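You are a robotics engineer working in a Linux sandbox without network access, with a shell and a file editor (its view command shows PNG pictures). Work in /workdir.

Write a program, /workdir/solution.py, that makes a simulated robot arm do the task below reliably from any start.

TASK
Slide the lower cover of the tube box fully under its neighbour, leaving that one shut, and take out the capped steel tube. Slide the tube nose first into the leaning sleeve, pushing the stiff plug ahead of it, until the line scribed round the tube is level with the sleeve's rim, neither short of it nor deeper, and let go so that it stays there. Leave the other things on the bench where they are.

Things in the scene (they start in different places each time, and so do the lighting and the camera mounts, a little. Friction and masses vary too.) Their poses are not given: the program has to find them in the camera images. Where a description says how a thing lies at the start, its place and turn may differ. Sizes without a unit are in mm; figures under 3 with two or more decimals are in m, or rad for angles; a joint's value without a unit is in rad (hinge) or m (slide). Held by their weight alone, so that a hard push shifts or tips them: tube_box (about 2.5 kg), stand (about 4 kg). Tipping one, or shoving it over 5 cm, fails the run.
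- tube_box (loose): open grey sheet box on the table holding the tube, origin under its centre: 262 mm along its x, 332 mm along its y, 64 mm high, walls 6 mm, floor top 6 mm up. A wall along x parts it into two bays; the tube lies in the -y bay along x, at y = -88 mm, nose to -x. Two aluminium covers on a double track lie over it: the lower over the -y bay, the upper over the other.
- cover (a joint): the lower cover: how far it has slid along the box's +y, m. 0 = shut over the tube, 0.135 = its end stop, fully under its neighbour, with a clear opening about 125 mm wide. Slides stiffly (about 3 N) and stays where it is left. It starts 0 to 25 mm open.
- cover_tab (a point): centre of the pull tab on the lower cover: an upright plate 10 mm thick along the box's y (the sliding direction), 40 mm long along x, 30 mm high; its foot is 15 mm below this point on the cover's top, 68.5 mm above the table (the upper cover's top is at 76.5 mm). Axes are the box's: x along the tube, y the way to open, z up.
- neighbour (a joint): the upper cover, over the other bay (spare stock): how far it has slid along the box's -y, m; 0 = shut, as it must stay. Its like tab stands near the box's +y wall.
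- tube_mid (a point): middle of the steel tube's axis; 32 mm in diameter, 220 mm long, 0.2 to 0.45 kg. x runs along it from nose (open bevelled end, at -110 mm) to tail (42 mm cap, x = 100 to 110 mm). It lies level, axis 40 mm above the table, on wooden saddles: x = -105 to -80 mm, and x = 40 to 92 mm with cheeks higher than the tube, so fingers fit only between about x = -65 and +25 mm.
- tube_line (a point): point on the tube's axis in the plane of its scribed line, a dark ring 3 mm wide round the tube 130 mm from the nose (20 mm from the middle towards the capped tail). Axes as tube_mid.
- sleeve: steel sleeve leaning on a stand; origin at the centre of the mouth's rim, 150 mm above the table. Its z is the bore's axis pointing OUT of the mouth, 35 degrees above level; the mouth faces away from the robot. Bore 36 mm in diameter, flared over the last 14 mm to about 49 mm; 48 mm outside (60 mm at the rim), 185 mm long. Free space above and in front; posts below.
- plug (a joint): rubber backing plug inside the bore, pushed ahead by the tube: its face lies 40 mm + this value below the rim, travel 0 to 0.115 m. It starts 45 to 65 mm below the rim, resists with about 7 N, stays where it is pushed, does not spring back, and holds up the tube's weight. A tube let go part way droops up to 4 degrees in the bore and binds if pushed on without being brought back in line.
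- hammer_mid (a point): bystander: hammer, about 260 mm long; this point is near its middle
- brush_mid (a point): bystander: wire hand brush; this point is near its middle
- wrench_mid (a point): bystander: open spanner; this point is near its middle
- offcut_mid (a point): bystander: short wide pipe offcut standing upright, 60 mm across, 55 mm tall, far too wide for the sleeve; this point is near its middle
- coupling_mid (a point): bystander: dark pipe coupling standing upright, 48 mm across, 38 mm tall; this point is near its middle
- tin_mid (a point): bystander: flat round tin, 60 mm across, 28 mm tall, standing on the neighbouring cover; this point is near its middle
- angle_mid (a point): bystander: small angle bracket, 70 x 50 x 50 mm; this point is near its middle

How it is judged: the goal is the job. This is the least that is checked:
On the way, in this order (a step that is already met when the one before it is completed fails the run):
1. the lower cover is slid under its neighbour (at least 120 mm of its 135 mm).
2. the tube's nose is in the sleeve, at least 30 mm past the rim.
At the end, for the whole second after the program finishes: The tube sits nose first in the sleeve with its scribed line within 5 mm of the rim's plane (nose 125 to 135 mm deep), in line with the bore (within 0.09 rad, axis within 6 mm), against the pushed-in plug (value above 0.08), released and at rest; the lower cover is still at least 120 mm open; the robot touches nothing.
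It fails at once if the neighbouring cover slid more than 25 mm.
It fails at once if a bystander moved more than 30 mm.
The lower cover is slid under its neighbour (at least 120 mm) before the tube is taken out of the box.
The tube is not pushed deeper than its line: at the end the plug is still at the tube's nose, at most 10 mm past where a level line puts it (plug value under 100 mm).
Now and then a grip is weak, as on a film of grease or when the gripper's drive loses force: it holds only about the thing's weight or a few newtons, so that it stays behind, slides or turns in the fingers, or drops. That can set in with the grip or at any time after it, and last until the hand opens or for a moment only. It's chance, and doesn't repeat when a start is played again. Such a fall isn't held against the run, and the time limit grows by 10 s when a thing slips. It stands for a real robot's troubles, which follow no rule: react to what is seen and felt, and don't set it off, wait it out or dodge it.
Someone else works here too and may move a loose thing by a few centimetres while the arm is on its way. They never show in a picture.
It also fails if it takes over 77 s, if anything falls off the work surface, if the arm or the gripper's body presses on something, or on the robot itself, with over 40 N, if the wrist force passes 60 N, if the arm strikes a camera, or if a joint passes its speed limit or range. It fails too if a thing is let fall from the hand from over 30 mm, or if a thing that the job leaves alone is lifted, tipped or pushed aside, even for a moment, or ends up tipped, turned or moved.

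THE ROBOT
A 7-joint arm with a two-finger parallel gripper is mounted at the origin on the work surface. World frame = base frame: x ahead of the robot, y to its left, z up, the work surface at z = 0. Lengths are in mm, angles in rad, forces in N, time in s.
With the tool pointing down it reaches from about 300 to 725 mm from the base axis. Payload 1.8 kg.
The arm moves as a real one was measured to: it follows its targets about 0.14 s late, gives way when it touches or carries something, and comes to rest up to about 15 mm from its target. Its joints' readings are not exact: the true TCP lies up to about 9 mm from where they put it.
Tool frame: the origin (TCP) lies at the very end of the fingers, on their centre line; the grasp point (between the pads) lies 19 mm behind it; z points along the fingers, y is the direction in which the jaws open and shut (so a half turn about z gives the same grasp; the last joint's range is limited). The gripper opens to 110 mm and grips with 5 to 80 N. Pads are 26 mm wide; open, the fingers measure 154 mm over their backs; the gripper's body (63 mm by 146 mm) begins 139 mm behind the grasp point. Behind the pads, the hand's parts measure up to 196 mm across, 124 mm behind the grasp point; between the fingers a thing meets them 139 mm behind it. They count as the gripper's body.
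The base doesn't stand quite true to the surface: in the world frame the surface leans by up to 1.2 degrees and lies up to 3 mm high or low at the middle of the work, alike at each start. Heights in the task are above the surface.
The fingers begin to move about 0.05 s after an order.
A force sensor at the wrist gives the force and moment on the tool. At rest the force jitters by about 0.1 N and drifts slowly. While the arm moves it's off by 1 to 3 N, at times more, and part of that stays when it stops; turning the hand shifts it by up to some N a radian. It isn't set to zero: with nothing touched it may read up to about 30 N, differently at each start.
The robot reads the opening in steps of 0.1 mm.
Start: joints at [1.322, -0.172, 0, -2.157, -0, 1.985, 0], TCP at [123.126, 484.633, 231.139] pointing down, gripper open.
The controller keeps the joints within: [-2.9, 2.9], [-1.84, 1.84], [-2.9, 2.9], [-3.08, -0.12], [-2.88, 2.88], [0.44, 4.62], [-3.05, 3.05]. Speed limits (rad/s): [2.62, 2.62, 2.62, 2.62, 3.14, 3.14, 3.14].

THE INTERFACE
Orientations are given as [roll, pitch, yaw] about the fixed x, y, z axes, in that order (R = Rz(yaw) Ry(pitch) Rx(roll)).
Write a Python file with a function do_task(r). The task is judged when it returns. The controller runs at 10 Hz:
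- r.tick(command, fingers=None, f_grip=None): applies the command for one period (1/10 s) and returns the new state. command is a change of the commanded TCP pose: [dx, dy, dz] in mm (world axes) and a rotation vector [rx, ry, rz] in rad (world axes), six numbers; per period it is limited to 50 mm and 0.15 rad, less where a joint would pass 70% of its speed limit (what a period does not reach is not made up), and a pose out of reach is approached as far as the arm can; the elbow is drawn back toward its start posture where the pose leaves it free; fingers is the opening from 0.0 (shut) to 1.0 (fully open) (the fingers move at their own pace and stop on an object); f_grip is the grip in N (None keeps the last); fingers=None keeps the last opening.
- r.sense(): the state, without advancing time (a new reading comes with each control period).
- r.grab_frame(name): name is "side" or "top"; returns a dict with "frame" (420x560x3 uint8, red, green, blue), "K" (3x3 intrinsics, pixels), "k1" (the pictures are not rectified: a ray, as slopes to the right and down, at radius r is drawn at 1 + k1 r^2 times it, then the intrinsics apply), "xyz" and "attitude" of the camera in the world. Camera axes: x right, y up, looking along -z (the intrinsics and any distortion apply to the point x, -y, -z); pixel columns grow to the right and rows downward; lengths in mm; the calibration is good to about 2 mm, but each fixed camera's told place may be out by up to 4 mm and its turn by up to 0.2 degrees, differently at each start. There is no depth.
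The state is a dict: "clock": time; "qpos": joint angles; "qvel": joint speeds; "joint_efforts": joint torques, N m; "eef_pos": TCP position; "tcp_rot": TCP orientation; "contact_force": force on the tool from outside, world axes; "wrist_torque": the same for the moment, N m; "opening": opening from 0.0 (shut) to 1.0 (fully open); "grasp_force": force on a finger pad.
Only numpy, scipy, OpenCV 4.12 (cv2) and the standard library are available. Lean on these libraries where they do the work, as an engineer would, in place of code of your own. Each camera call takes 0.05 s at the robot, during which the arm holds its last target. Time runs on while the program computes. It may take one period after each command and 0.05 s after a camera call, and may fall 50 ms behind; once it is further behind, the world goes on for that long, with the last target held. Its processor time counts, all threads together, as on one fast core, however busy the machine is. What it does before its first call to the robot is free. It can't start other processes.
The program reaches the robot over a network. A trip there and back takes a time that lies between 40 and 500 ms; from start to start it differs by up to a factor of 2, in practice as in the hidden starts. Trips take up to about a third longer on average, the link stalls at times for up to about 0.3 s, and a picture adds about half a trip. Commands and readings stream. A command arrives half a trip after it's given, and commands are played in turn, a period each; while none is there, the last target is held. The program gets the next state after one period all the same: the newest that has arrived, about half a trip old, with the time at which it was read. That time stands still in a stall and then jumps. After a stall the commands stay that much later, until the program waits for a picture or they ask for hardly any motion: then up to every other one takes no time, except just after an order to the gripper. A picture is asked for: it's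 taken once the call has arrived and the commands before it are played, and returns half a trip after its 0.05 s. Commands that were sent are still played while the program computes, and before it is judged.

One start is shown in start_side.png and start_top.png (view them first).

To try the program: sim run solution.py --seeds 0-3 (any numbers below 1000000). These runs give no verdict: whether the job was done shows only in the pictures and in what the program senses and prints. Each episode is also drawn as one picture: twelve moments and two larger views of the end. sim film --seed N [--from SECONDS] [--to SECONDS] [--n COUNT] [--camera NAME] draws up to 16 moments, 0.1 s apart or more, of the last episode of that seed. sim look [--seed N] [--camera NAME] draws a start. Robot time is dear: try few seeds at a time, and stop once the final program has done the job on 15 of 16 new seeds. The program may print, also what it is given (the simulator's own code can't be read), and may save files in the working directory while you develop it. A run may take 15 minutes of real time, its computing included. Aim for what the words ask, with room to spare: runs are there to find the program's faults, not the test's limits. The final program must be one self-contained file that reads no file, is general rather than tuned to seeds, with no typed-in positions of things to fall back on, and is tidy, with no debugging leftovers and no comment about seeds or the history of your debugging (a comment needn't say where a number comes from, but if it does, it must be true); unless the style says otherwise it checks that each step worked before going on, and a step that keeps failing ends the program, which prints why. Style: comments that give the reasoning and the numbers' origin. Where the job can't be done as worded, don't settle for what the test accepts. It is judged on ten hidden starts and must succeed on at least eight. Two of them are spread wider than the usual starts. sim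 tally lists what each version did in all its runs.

View /workdir/start_side.png

View /workdir/start_top.png

```bash
cd /workdir; ls -la; sim --help; sim run --help; sim look --help; sim film --help; nproc; python3 -c "import sys,cv2,scipy,numpy;print(sys.version,cv2.__version__,scipy.__version__,numpy.__version__)"; pip list 2>/dev/null
```

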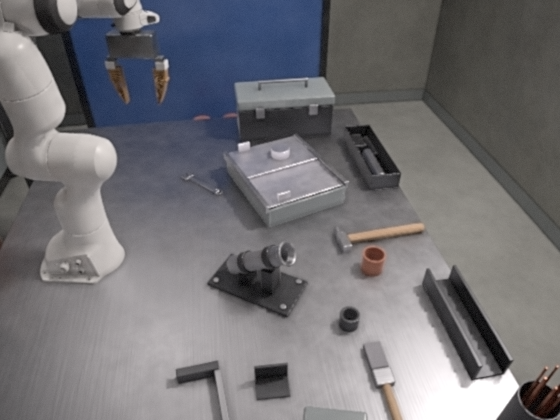

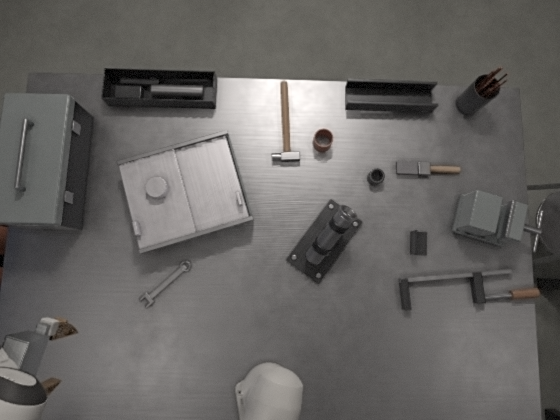

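```text
total 580
drwxr-xr-x  3 agent agent   4096 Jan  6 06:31 .
drwxr-xr-x 23 root  root    4096 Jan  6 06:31 ..
drwxr-xr-x  2 agent agent   4096 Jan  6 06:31 pics
-rw-r--r--  1 agent agent 293009 Jan  1  1970 start_side.png
-rw-r--r--  1 agent agent 282960 Jan  1  1970 start_top.png
usage: sim [-h] {run,look,film,tally} ...

positional arguments:
  {run,look,film,tally}

options:
  -h, --help            show this help message and exit
usage: sim run [-h] [--seeds SEEDS] [--film] program

positional arguments:
  program

options:
  -h, --help     show this help message and exit
  --seeds SEEDS
  --film
usage: sim look [-h] [--seed SEED] [--camera CAMERA]

options:
  -h, --help       show this help message and exit
  --seed SEED
  --camera CAMERA
usage: sim film [-h] [--seed SEED] [--from START] [--to STOP] [--n N]
                [--camera CAMERA]

options:
  -h, --help       show this help message and exit
  --seed SEED
  --from START
  --to STOP
  --n N
  --camera CAMERA
4
3.13.15 (main, Aug  5 2026, 12:25:43) [GCC 15.3.0] 4.12.0 1.16.1 2.3.5
```

```bash
cd /workdir; mkdir -p d; cat > cap.py <<'E'
import numpy as np, pickle, time, os
def do_task(r):
    s=r.sense(); print(s)
    out={}
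    for n in ("top","side"):
        out[n]=[r.grab_frame(n) for i in range(2)]
        print({k:v for k,v in out[n][0].items() if k!='frame'}, r.sense()['clock'])
    k=len([f for f in os.listdir('/workdir/d') if f.startswith('cap')])
    pickle.dump(out,open('/workdir/d/cap_%.4f.pkl'%out['top'][0]['xyz'][0],'wb'))
E
time sim run cap.py --seeds 0-1; ls d pics; time sim look --seed 2; sim tally
```

```text
seed 0: ran (1.78 s)
  peaks (forces smoothed over 0.04 s; joint_speed as a share of its limit): {'wrist_N': 0.04, 'joint_speed': 0.0}
  printed:
    {'clock': 0.0, 'qpos': array([ 1.32199564e+00, -1.71142990e-01, -1.45923928e-03, -2.15623833e+00,
           -1.96769978e-07,  1.98517021e+00,  8.53139489e-06]), 'qvel': array([-0.00366634, -0.00186787, -0.00329014, -0.0001964 ,  0.00163942,
            0.00570917,  0.00038304]), 'joint_efforts': array([  0.20378996, -27.45608096,   0.15395914,  24.9886974 ,
             0.72890554,   2.58730333,  -0.04265069]), 'eef_pos': array([123.84919208, 484.65246156, 231.08228053]), 'tcp_rot': array([-3.14134431e+00, -7.46880562e-05,  1.32054925e+00]), 'contact_force': array([ 2.40748389,  4.57538373, -7.66046312]), 'wrist_torque': array([ 0.12039343, -0.14781148, -0.0518085 ]), 'grasp_force': 0.0, 'opening': 1.0004343891402716}
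    {'K': array([[420.00144945,   0.        , 287.7450064 ],
           [  0.        , 420.00144945, 202.48745004],
           [  0.        ,   0.        ,   1.        ]]), 'k1': -0.02535649830872633, 'xyz': array([ 315.63652671,  -47.09146011, 1275.46730396]), 'attitude': array([ 0.16013163,  0.01109964, -1.55838439])} 0.2
    {'K': array([[435.01286699,   0.        , 279.37470559],
           [  0.        , 435.01286699, 212.41169794],
           [  0.        ,   0.        ,   1.        ]]), 'k1': -0.08970968909125647, 'xyz': array([ 362.5025596 , -912.94571691,  845.95826412]), 'attitude': array([ 0.87878387,  0.00813401, -0.17012046])} 0.4667
seed 1: ran (1.78 s)
  peaks (forces smoothed over 0.04 s; joint_speed as a share of its limit): {'wrist_N': 0.04, 'joint_speed': 0.0}
  printed:
    {'clock': 0.0, 'qpos': array([ 1.32200102e+00, -1.71138066e-01, -1.46673181e-03, -2.15624368e+00,
            1.32091532e-06,  1.98518442e+00, -2.08788414e-06]), 'qvel': array([-0.00312759, -0.00049964,  0.00373891,  0.00299082,  0.00210189,
            0.00291264,  0.00143855]), 'joint_efforts': array([  0.20437088, -27.45175837,   0.15603717,  24.99384296,
             0.73275605,   2.5889635 ,  -0.04271837]), 'eef_pos': array([123.85015958, 484.65444592, 231.07853953]), 'tcp_rot': array([-3.14134165e+00, -7.86279442e-05,  1.32055725e+00]), 'contact_force': array([ 0.66703927, -4.39877974, -1.9763505 ]), 'wrist_torque': array([-0.04898599,  0.00769409, -0.04560974]), 'grasp_force': 0.0, 'opening': 1.0004343891402716}
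    {'K': array([[420.00144945,   0.        , 287.7450064 ],
           [  0.        , 420.00144945, 202.48745004],
           [  0.        ,   0.        ,   1.        ]]), 'k1': -0.02535649830872633, 'xyz': array([ 317.53669066,  -26.97864619, 1259.18469964]), 'attitude': array([ 0.16444332, -0.01548673, -1.55678725])} 0.225
    {'K': array([[435.01286699,   0.        , 279.37470559],
           [  0.        , 435.01286699, 212.41169794],
           [  0.        ,   0.        ,   1.        ]]), 'k1': -0.08970968909125647, 'xyz': array([ 378.94292728, -915.25156534,  841.5803285 ]), 'attitude': array([ 0.89160693,  0.00286594, -0.12831427])} 0.4583
2 run
d:
cap_315.6365.pkl
cap_317.5367.pkl

pics:
picture: /workdir/pics/look_1.png
version 1, cap.py: 2 runs, on seeds 0-1; peak wrist force 0 N, highest fall 0 mm, largest shift of a thing to be left alone 0 mm
The program as it stands hasn't run.

real	0m5.170s
user	0m0.030s
sys	0m0.007s

real	0m2.864s
user	0m0.037s
sys	0m0.012s
```

```bash
cd /workdir; for s in 3 4 5 6 7 8 9 10 11 12 13; do sim look --seed $s; done; ls pics; python3 -c "
import cv2;print(cv2.imread('pics/look_1.png').shape)"
```

View /workdir/pics/look_1.png

```text
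picture: /workdir/pics/look_2.png
picture: /workdir/pics/look_3.png
picture: /workdir/pics/look_4.png
picture: /workdir/pics/look_5.png
picture: /workdir/pics/look_6.png
picture: /workdir/pics/look_7.png
picture: /workdir/pics/look_8.png
picture: /workdir/pics/look_9.png
picture: /workdir/pics/look_10.png
picture: /workdir/pics/look_11.png
picture: /workdir/pics/look_12.png
look_1.png
look_10.png
look_11.png
look_12.png
look_2.png
look_3.png
look_4.png
look_5.png
look_6.png
look_7.png
look_8.png
look_9.png
(420, 560, 3)
```

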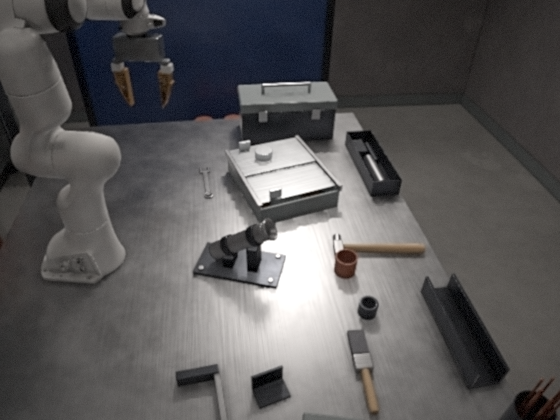

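```bash
cd /workdir; mv d/cap_315.6365.pkl d/s0.pkl; mv d/cap_317.5367.pkl d/s1.pkl; sed -i 's/; print(s)//; /print(/d' cap.py; for s in $(seq 2 19); do sim run cap.py --seeds $s >/dev/null; mv d/cap_*.pkl d/s$s.pkl; done
cat > mont.py <<'E'
import pickle,cv2,numpy as np
for n in('top','side'):
    ims=[pickle.load(open(f'd/s{s}.pkl','rb'))[n][0]['frame'][:,:,::-1] for s in range(20)]
    ims=[i[60:340,60:440] if n=='top' else i[90:370,120:500] for i in ims]
    cv2.imwrite(f'd/m_{n}.png',np.vstack([np.hstack(ims[i*5:i*5+5]) for i in range(4)]))
E
python3 mont.py
```

View /workdir/d/m_top.png

View /workdir/d/m_side.png

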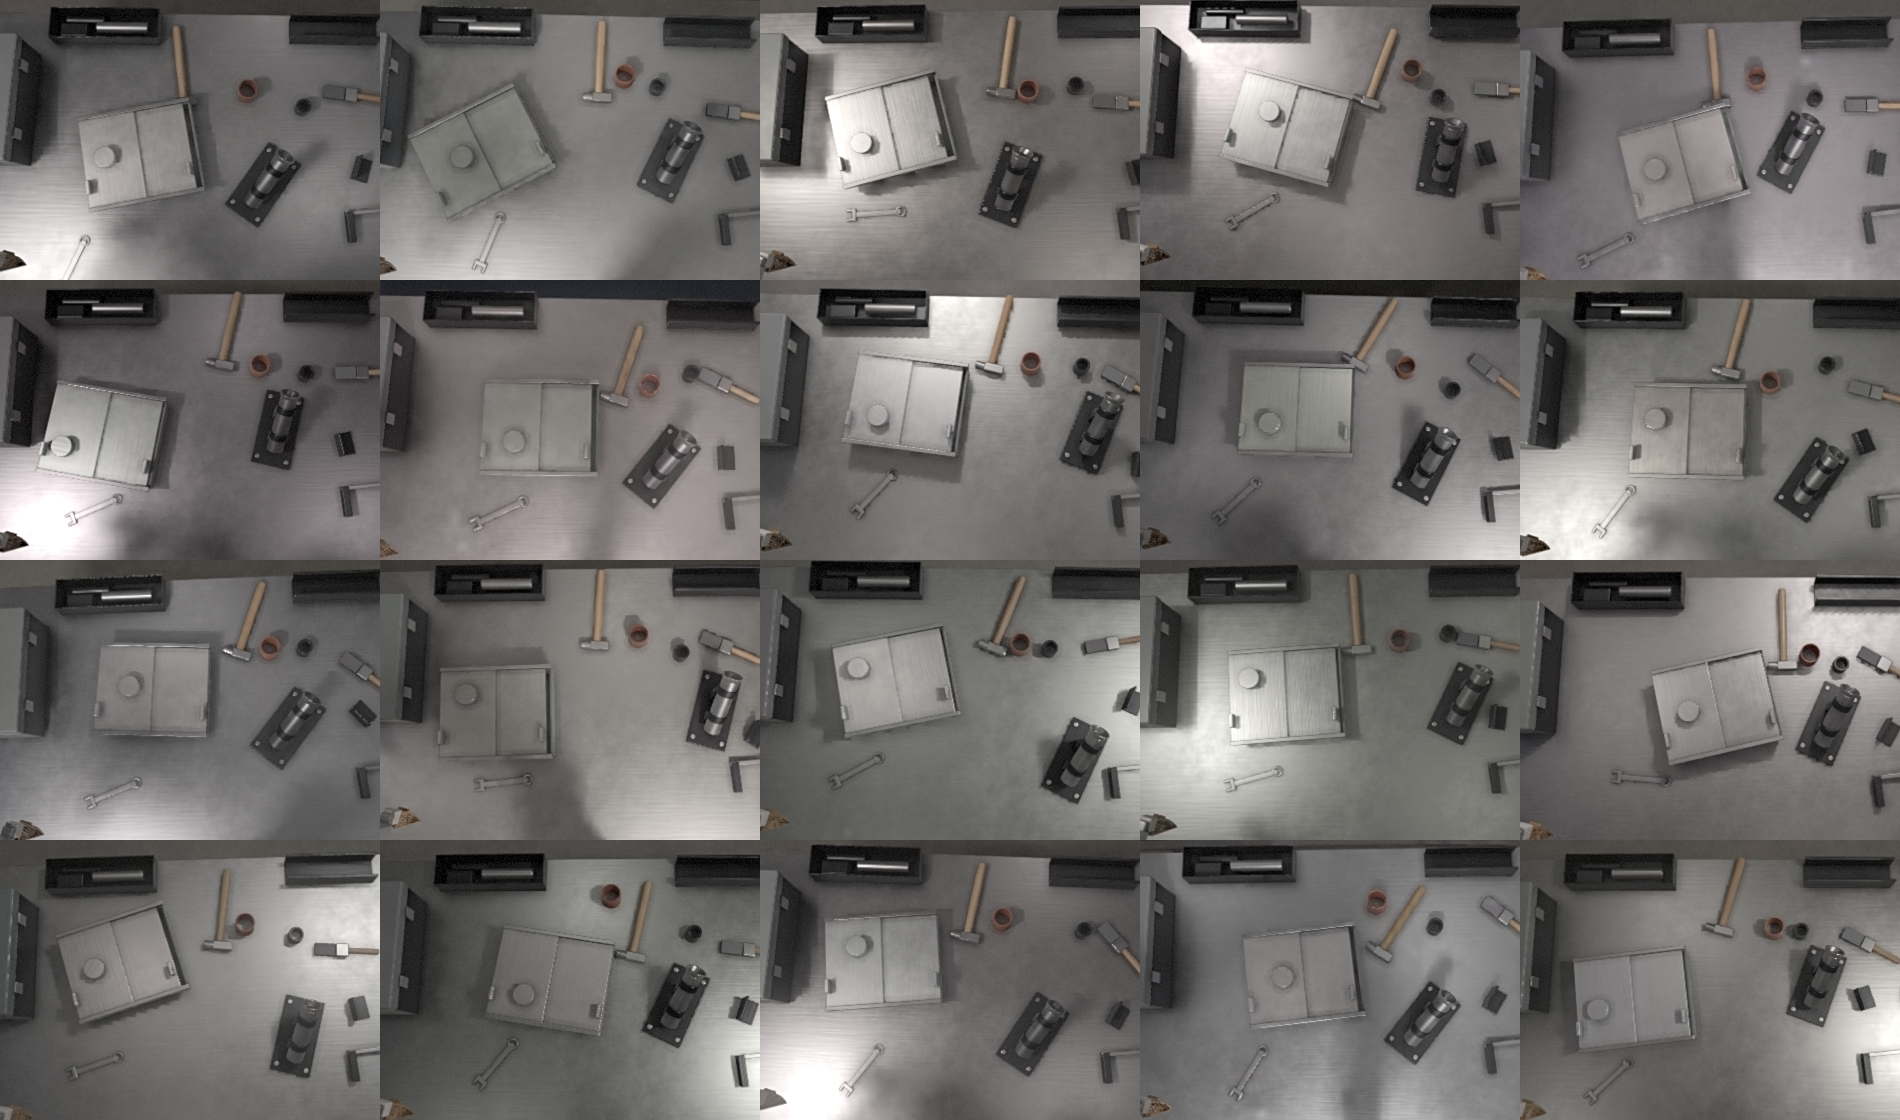

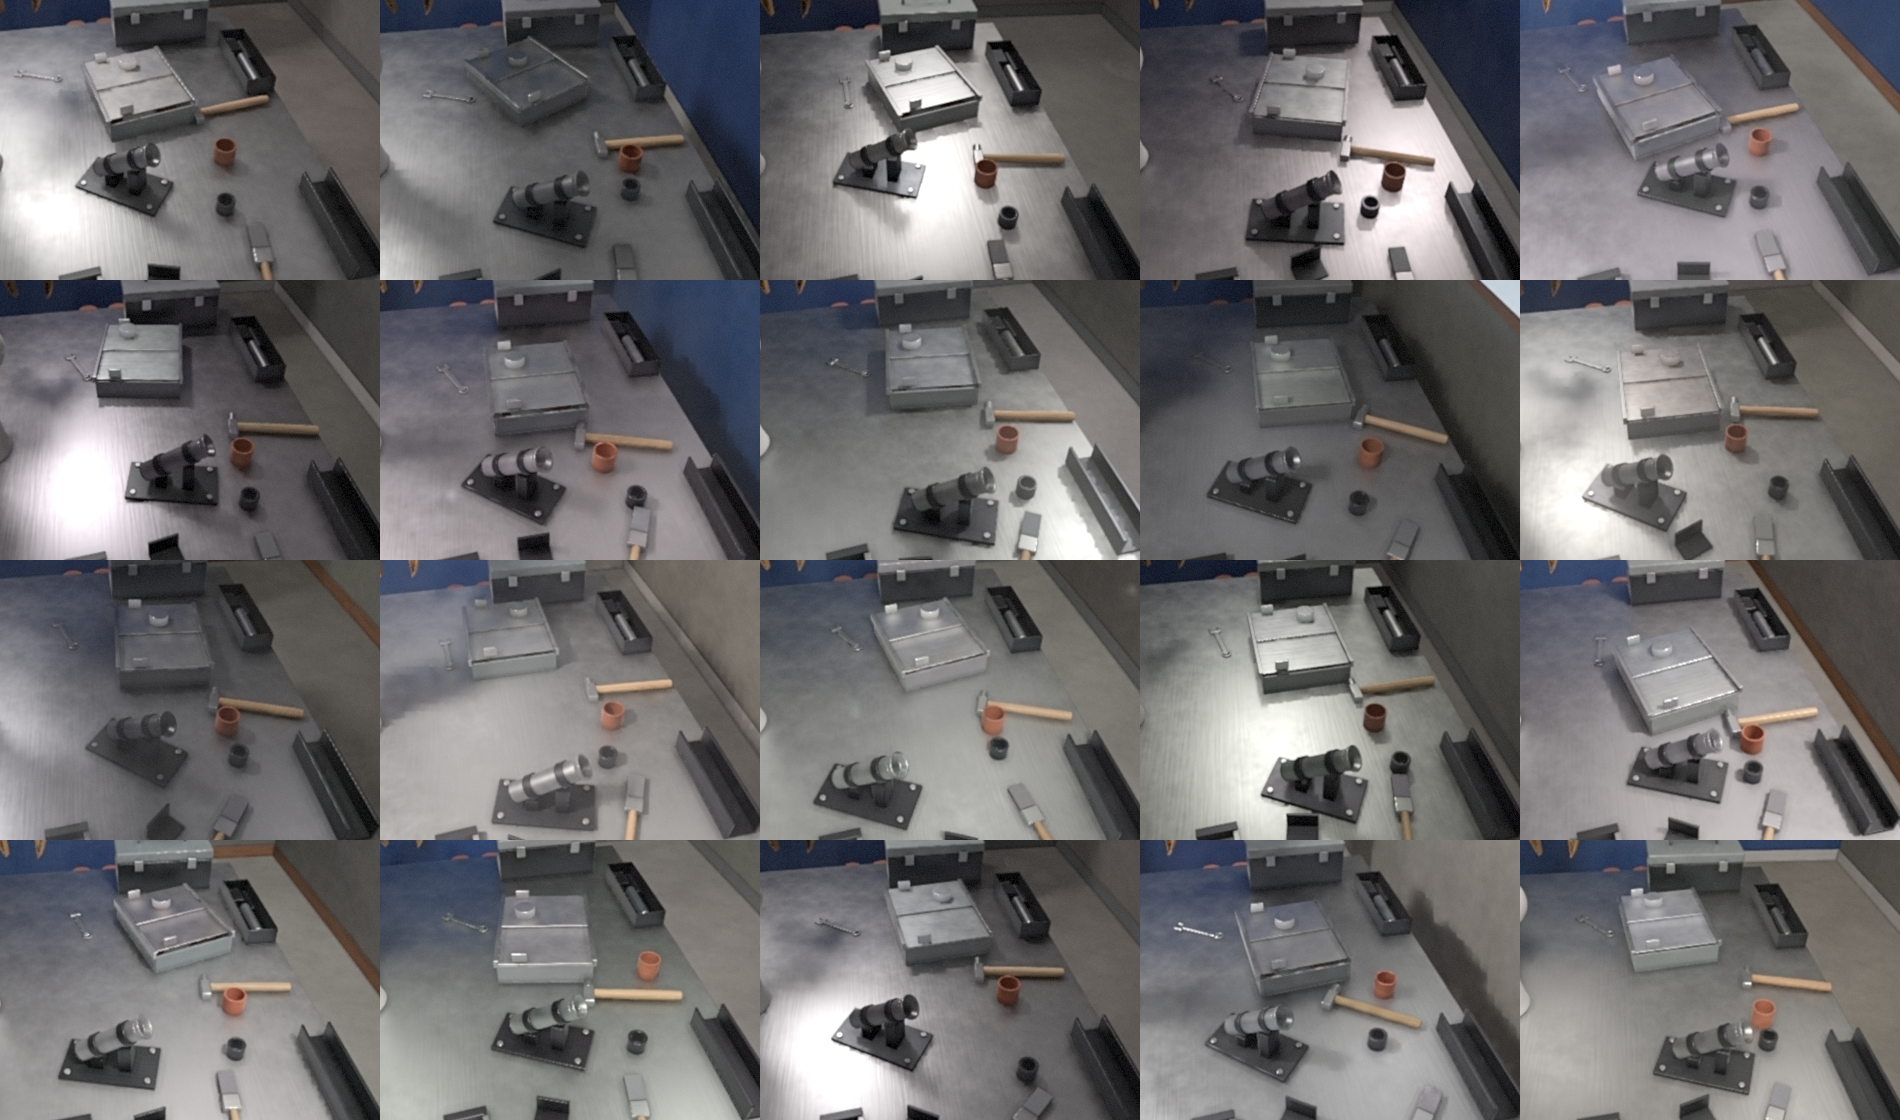

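```bash
cd /workdir; cat > cam.py <<'E'
import numpy as np,cv2,pickle
from scipy.spatial.transform import Rotation as Rot
class Cam:
    def __init__(s,d):
        s.img=d['frame'];s.K=d['K'];s.k1=d['k1'];s.p=np.array(d['xyz'],float)
        s.R=Rot.from_euler('xyz',d['attitude']).as_matrix()@np.diag([1,-1,-1])
    def proj(s,P):
        q=(np.asarray(P,float)-s.p)@s.R; u=q[...,:2]/q[...,2:]
        u=u*(1+s.k1*(u**2).sum(-1,keepdims=True))
        return u*s.K[[0,1],[0,1]]+s.K[:2,2]
    def ray(s,px):
        d=(np.asarray(px,float)-s.K[:2,2])/s.K[[0,1],[0,1]];u=d
        for i in range(8):u=d/(1+s.k1*(u**2).sum(-1,keepdims=True))
        return np.concatenate([u,np.ones_like(u[...,:1])],-1)@s.R.T
    def back(s,px,z):
        r=s.ray(px);return s.p+r*((z-s.p[2])/r[...,2:])
def load(i):
    d=pickle.load(open(f'd/s{i}.pkl','rb'));return Cam(d['top'][0]),Cam(d['side'][0])
def crop(c,P,h,z):
    u=c.proj(P).round().astype(int)
    M=np.array([[z,0,-(u[0]-h)*z],[0,z,-(u[1]-h)*z]],float)
    return cv2.warpAffine(c.img[:,:,::-1].copy(),M,(2*h*z,2*h*z),flags=cv2.INTER_CUBIC),(lambda Q:(c.proj(Q)-u+h)*z)
E
cat > z.py <<'E'
from cam import *
rows=[];rows2=[]
for i,b,s in((2,(192,190),(310,242)),(6,(220,208),(345,245)),(11,(175,212),(398,215))):
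    t,sd=load(i);B=t.back(b,70);S=t.back(s,60);print(B,S)
    rows.append(np.vstack([crop(t,B,80,4)[0],crop(sd,B,80,4)[0]]))
    rows2.append(np.vstack([crop(t,S,64,5)[0],crop(sd,S,64,5)[0]]))
cv2.imwrite('d/a.png',np.hstack(rows));cv2.imwrite('d/b.png',np.hstack(rows2))
E
python3 z.py
```

View /workdir/d/a.png

View /workdir/d/b.png

```text
[540.80887638 273.95475129  70.        ] [390.56286091 -68.38765282  60.        ]
[507.06999648 153.23630482  70.        ] [ 408.38703107 -205.40987954   60.        ]
[461.56056077 320.66112556  70.        ] [ 450.0386005  -335.76498757   60.        ]
```

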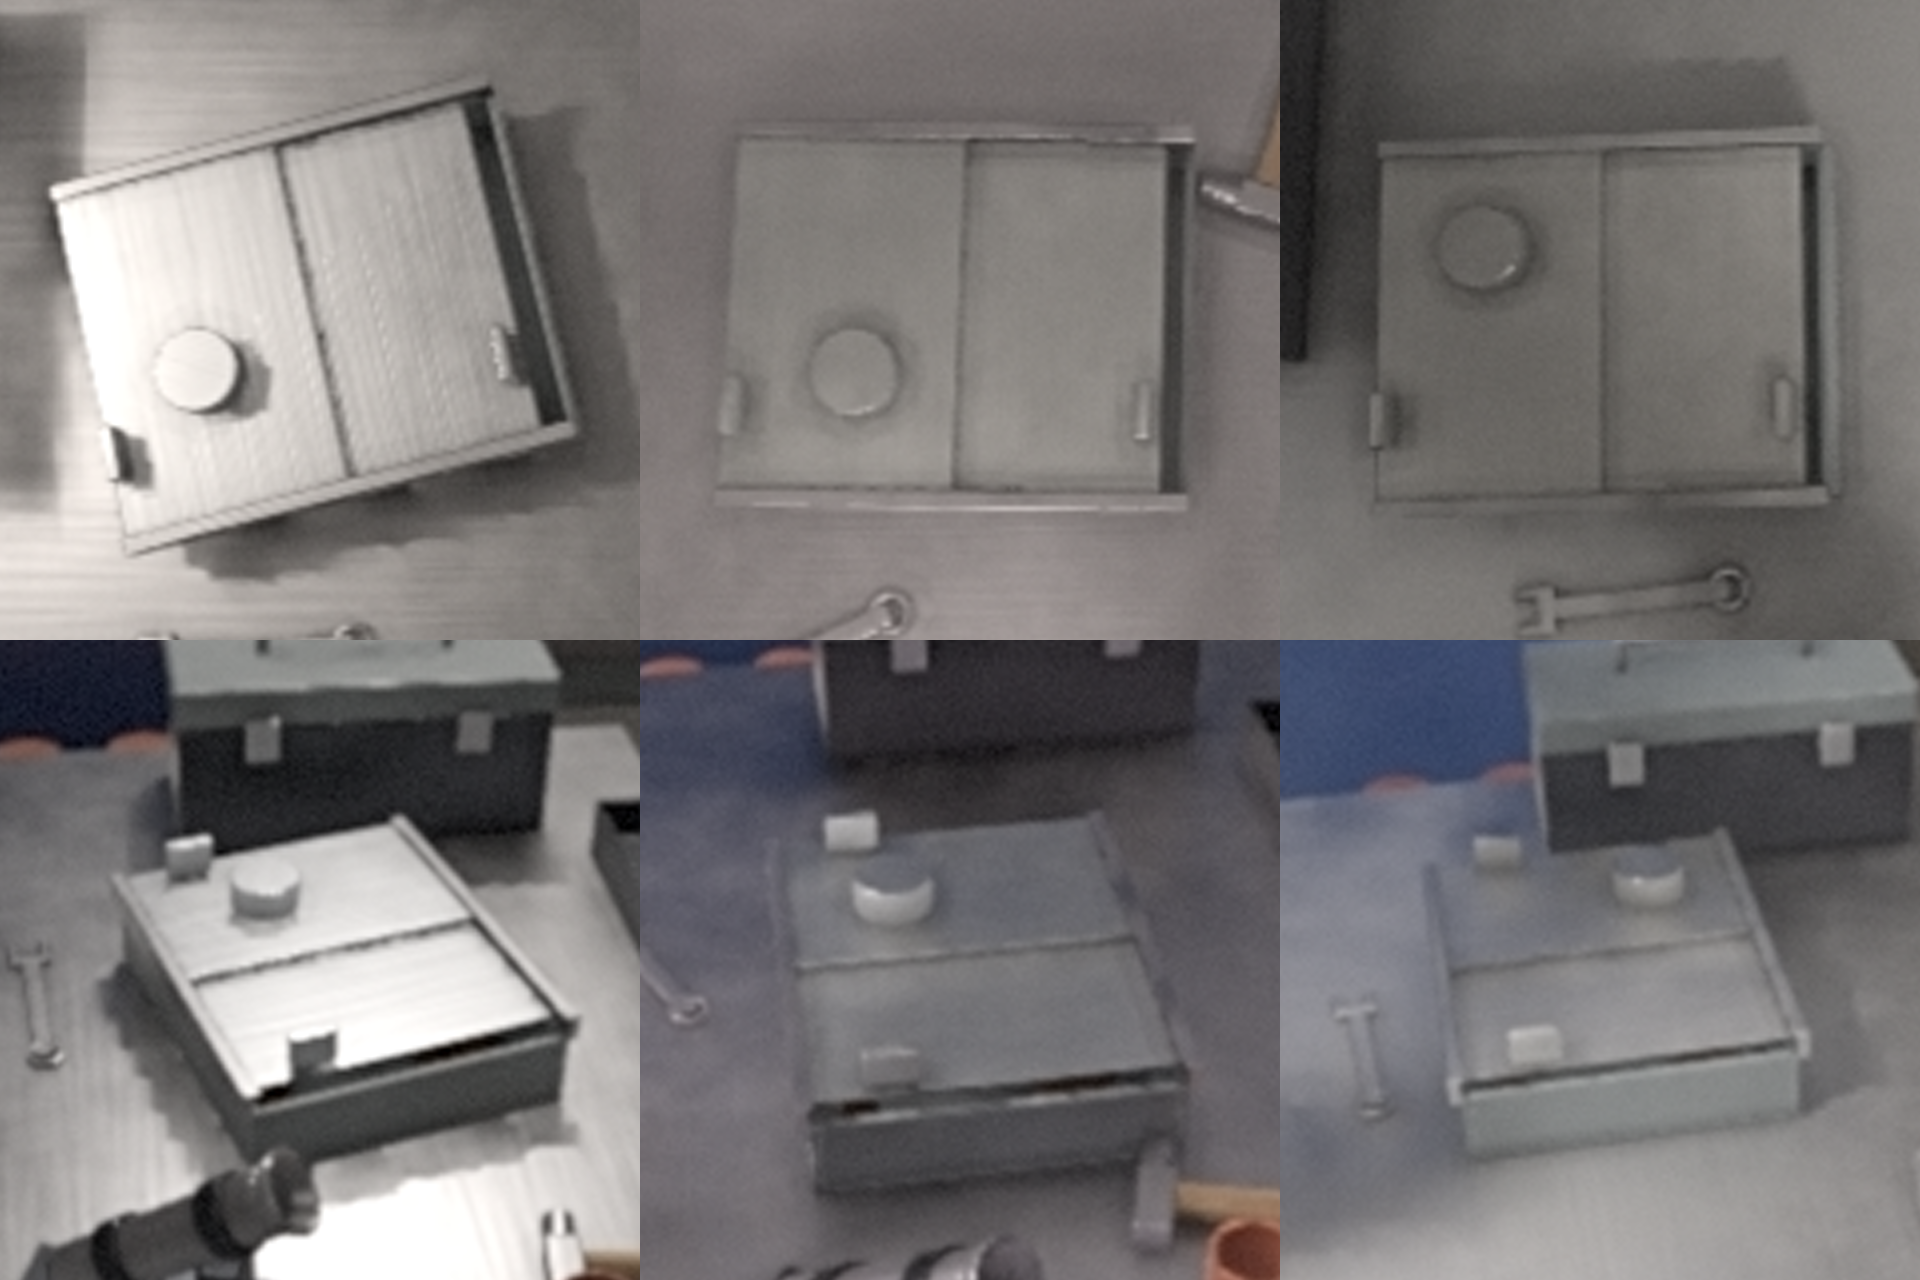

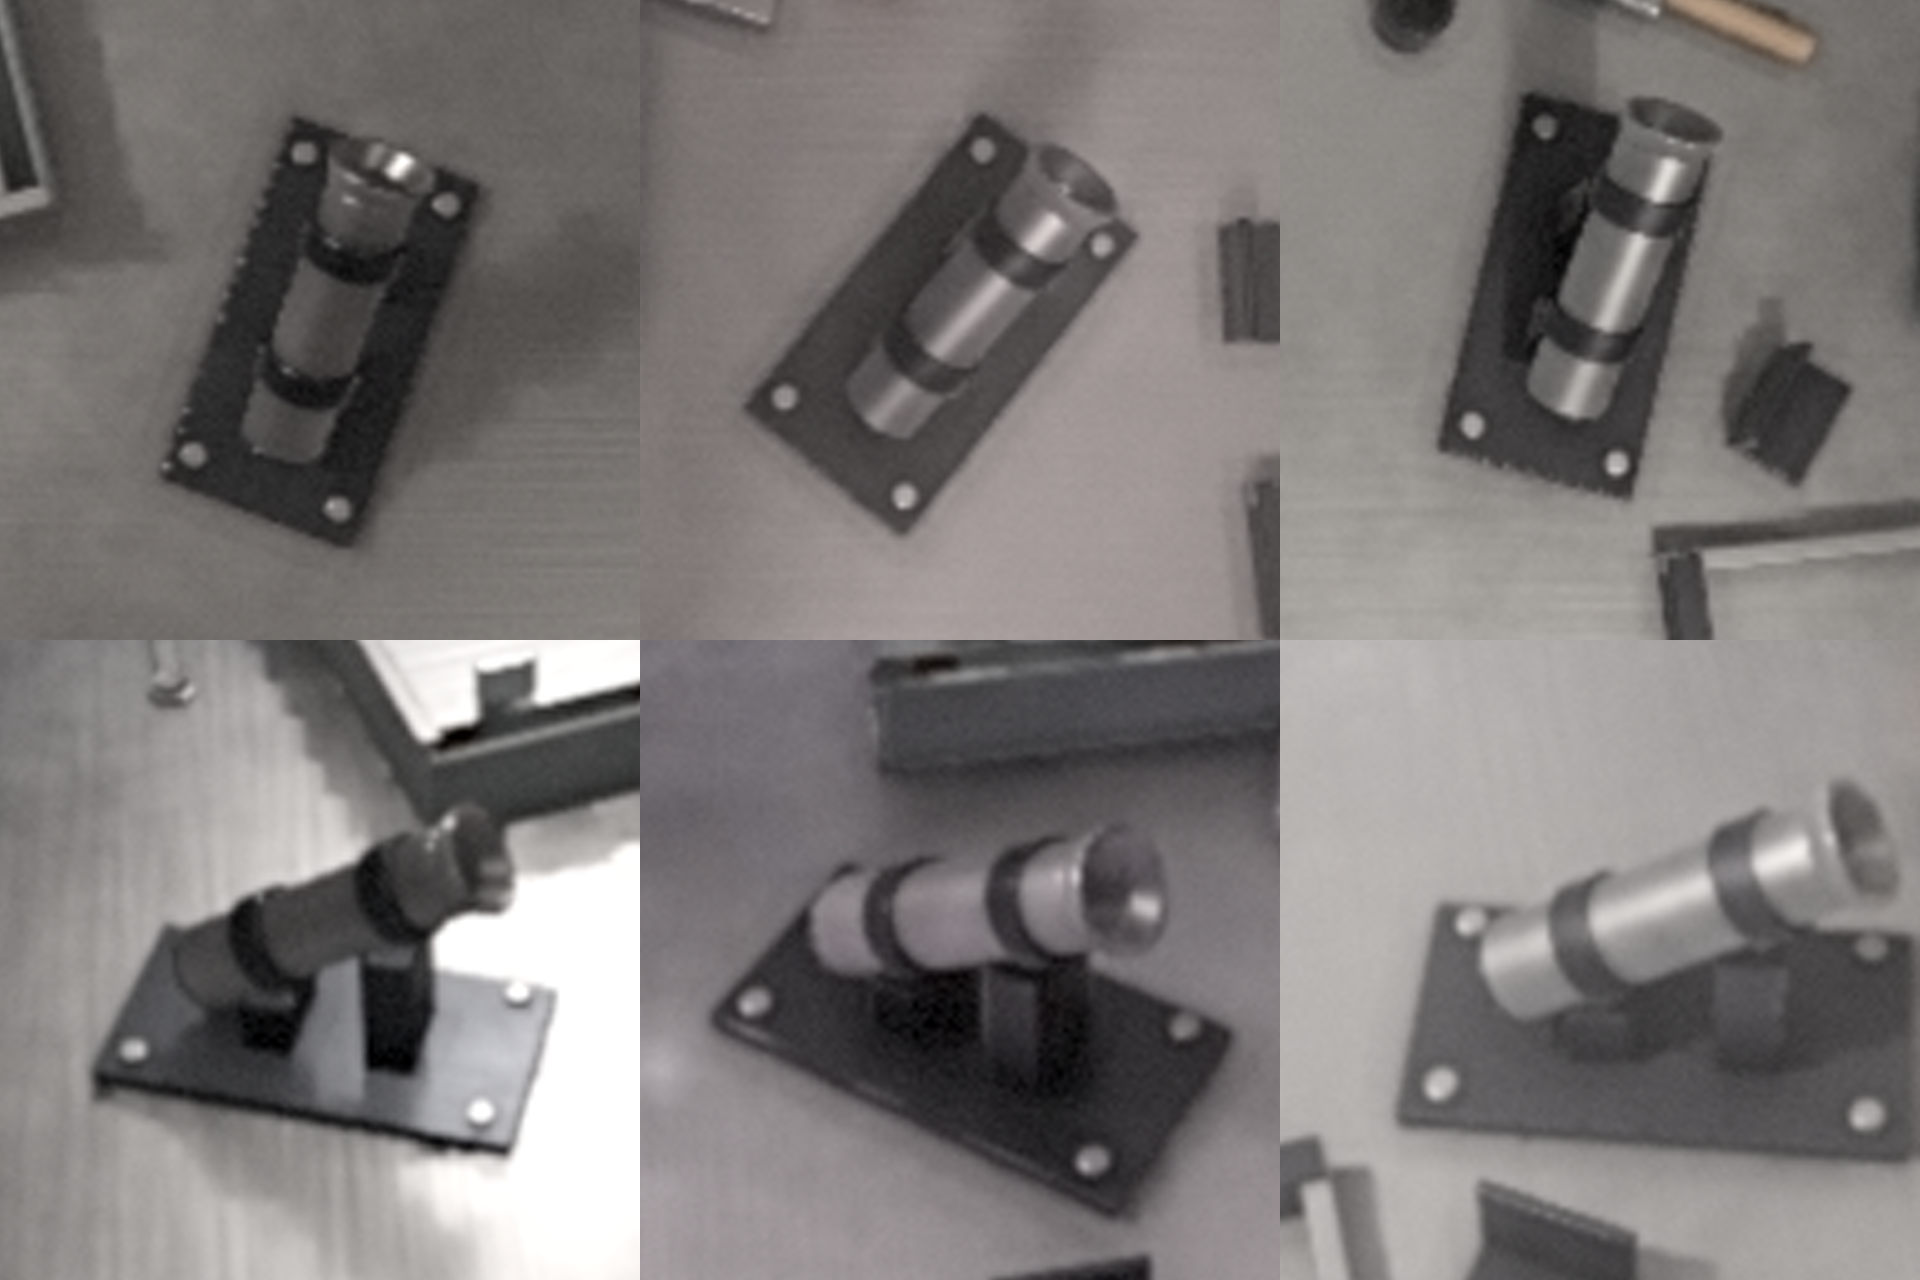

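```bash
cd /workdir; cat > m1.py <<'E'
from cam import *
from scipy import ndimage as ndi, optimize as opt
def gray(c): return np.log(c.img.astype(np.float32).mean(2)+12)
def rect(c,im,pose,z,xs,ys):
    X,Y=np.meshgrid(xs,ys,indexing='ij');cs,sn=np.cos(pose[2]),np.sin(pose[2])
    P=np.stack([pose[0]+cs*X-sn*Y,pose[1]+sn*X+cs*Y,X*0+z],-1);u=c.proj(P).astype(np.float32)
    return cv2.remap(im,u[...,0],u[...,1],cv2.INTER_CUBIC,borderMode=cv2.BORDER_REPLICATE)
if __name__=='__main__':
  t,s=load(6)
  f=lambda p,z:t.back((np.array(p)-[960,320])/4+[220,208],z)
  c=np.array([f(p,80) for p in[(735,125),(1192,127),(1187,510),(715,505),(738,140),(718,490),(968,145),(955,485),(1145,385),(1140,440),(733,378),(730,432)]]);print(c.round())
  f=lambda p,z:t.back((np.array(p)-[960,320])/5+[345,245],z)
  c=np.array([f(p,12) for p in[(982,113),(1140,233),(903,535),(745,405),(982,150),(1102,245),(903,496),(785,398)]]);print(c.round())
  for a,b in((0,1),(1,2),(2,3),(3,0),(4,5),(5,6),(6,7),(7,4)):print(np.linalg.norm(c[a]-c[b]))
  print(c[4:].mean(0),f((1075,187),150))
  t,s=load(2)
E
python3 m1.py
```

```text
[[646. 322.  80.]
 [650. -10.  80.]
 [374. -13.  80.]
 [372. 317.  80.]
 [635. 319.  80.]
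 [382. 315.  80.]
 [634. 152.  80.]
 [389. 150.  80.]
 [461.  19.  80.]
 [422.  21.  80.]
 [461. 310.  80.]
 [423. 310.  80.]]
[[ 537. -226.   12.]
 [ 466. -320.   12.]
 [ 287. -178.   12.]
 [ 360.  -85.   12.]
 [ 514. -226.   12.]
 [ 458. -297.   12.]
 [ 309. -178.   12.]
 [ 365. -109.   12.]]
117.64160626621438
228.32621116592367
118.29640294030332
225.8374873846427
90.55224767217234
190.67736776828798
88.83558826387014
189.95856459888125
[ 411.58487837 -202.38199661   12.        ] [ 472.90731462 -254.88012366  150.        ]
```

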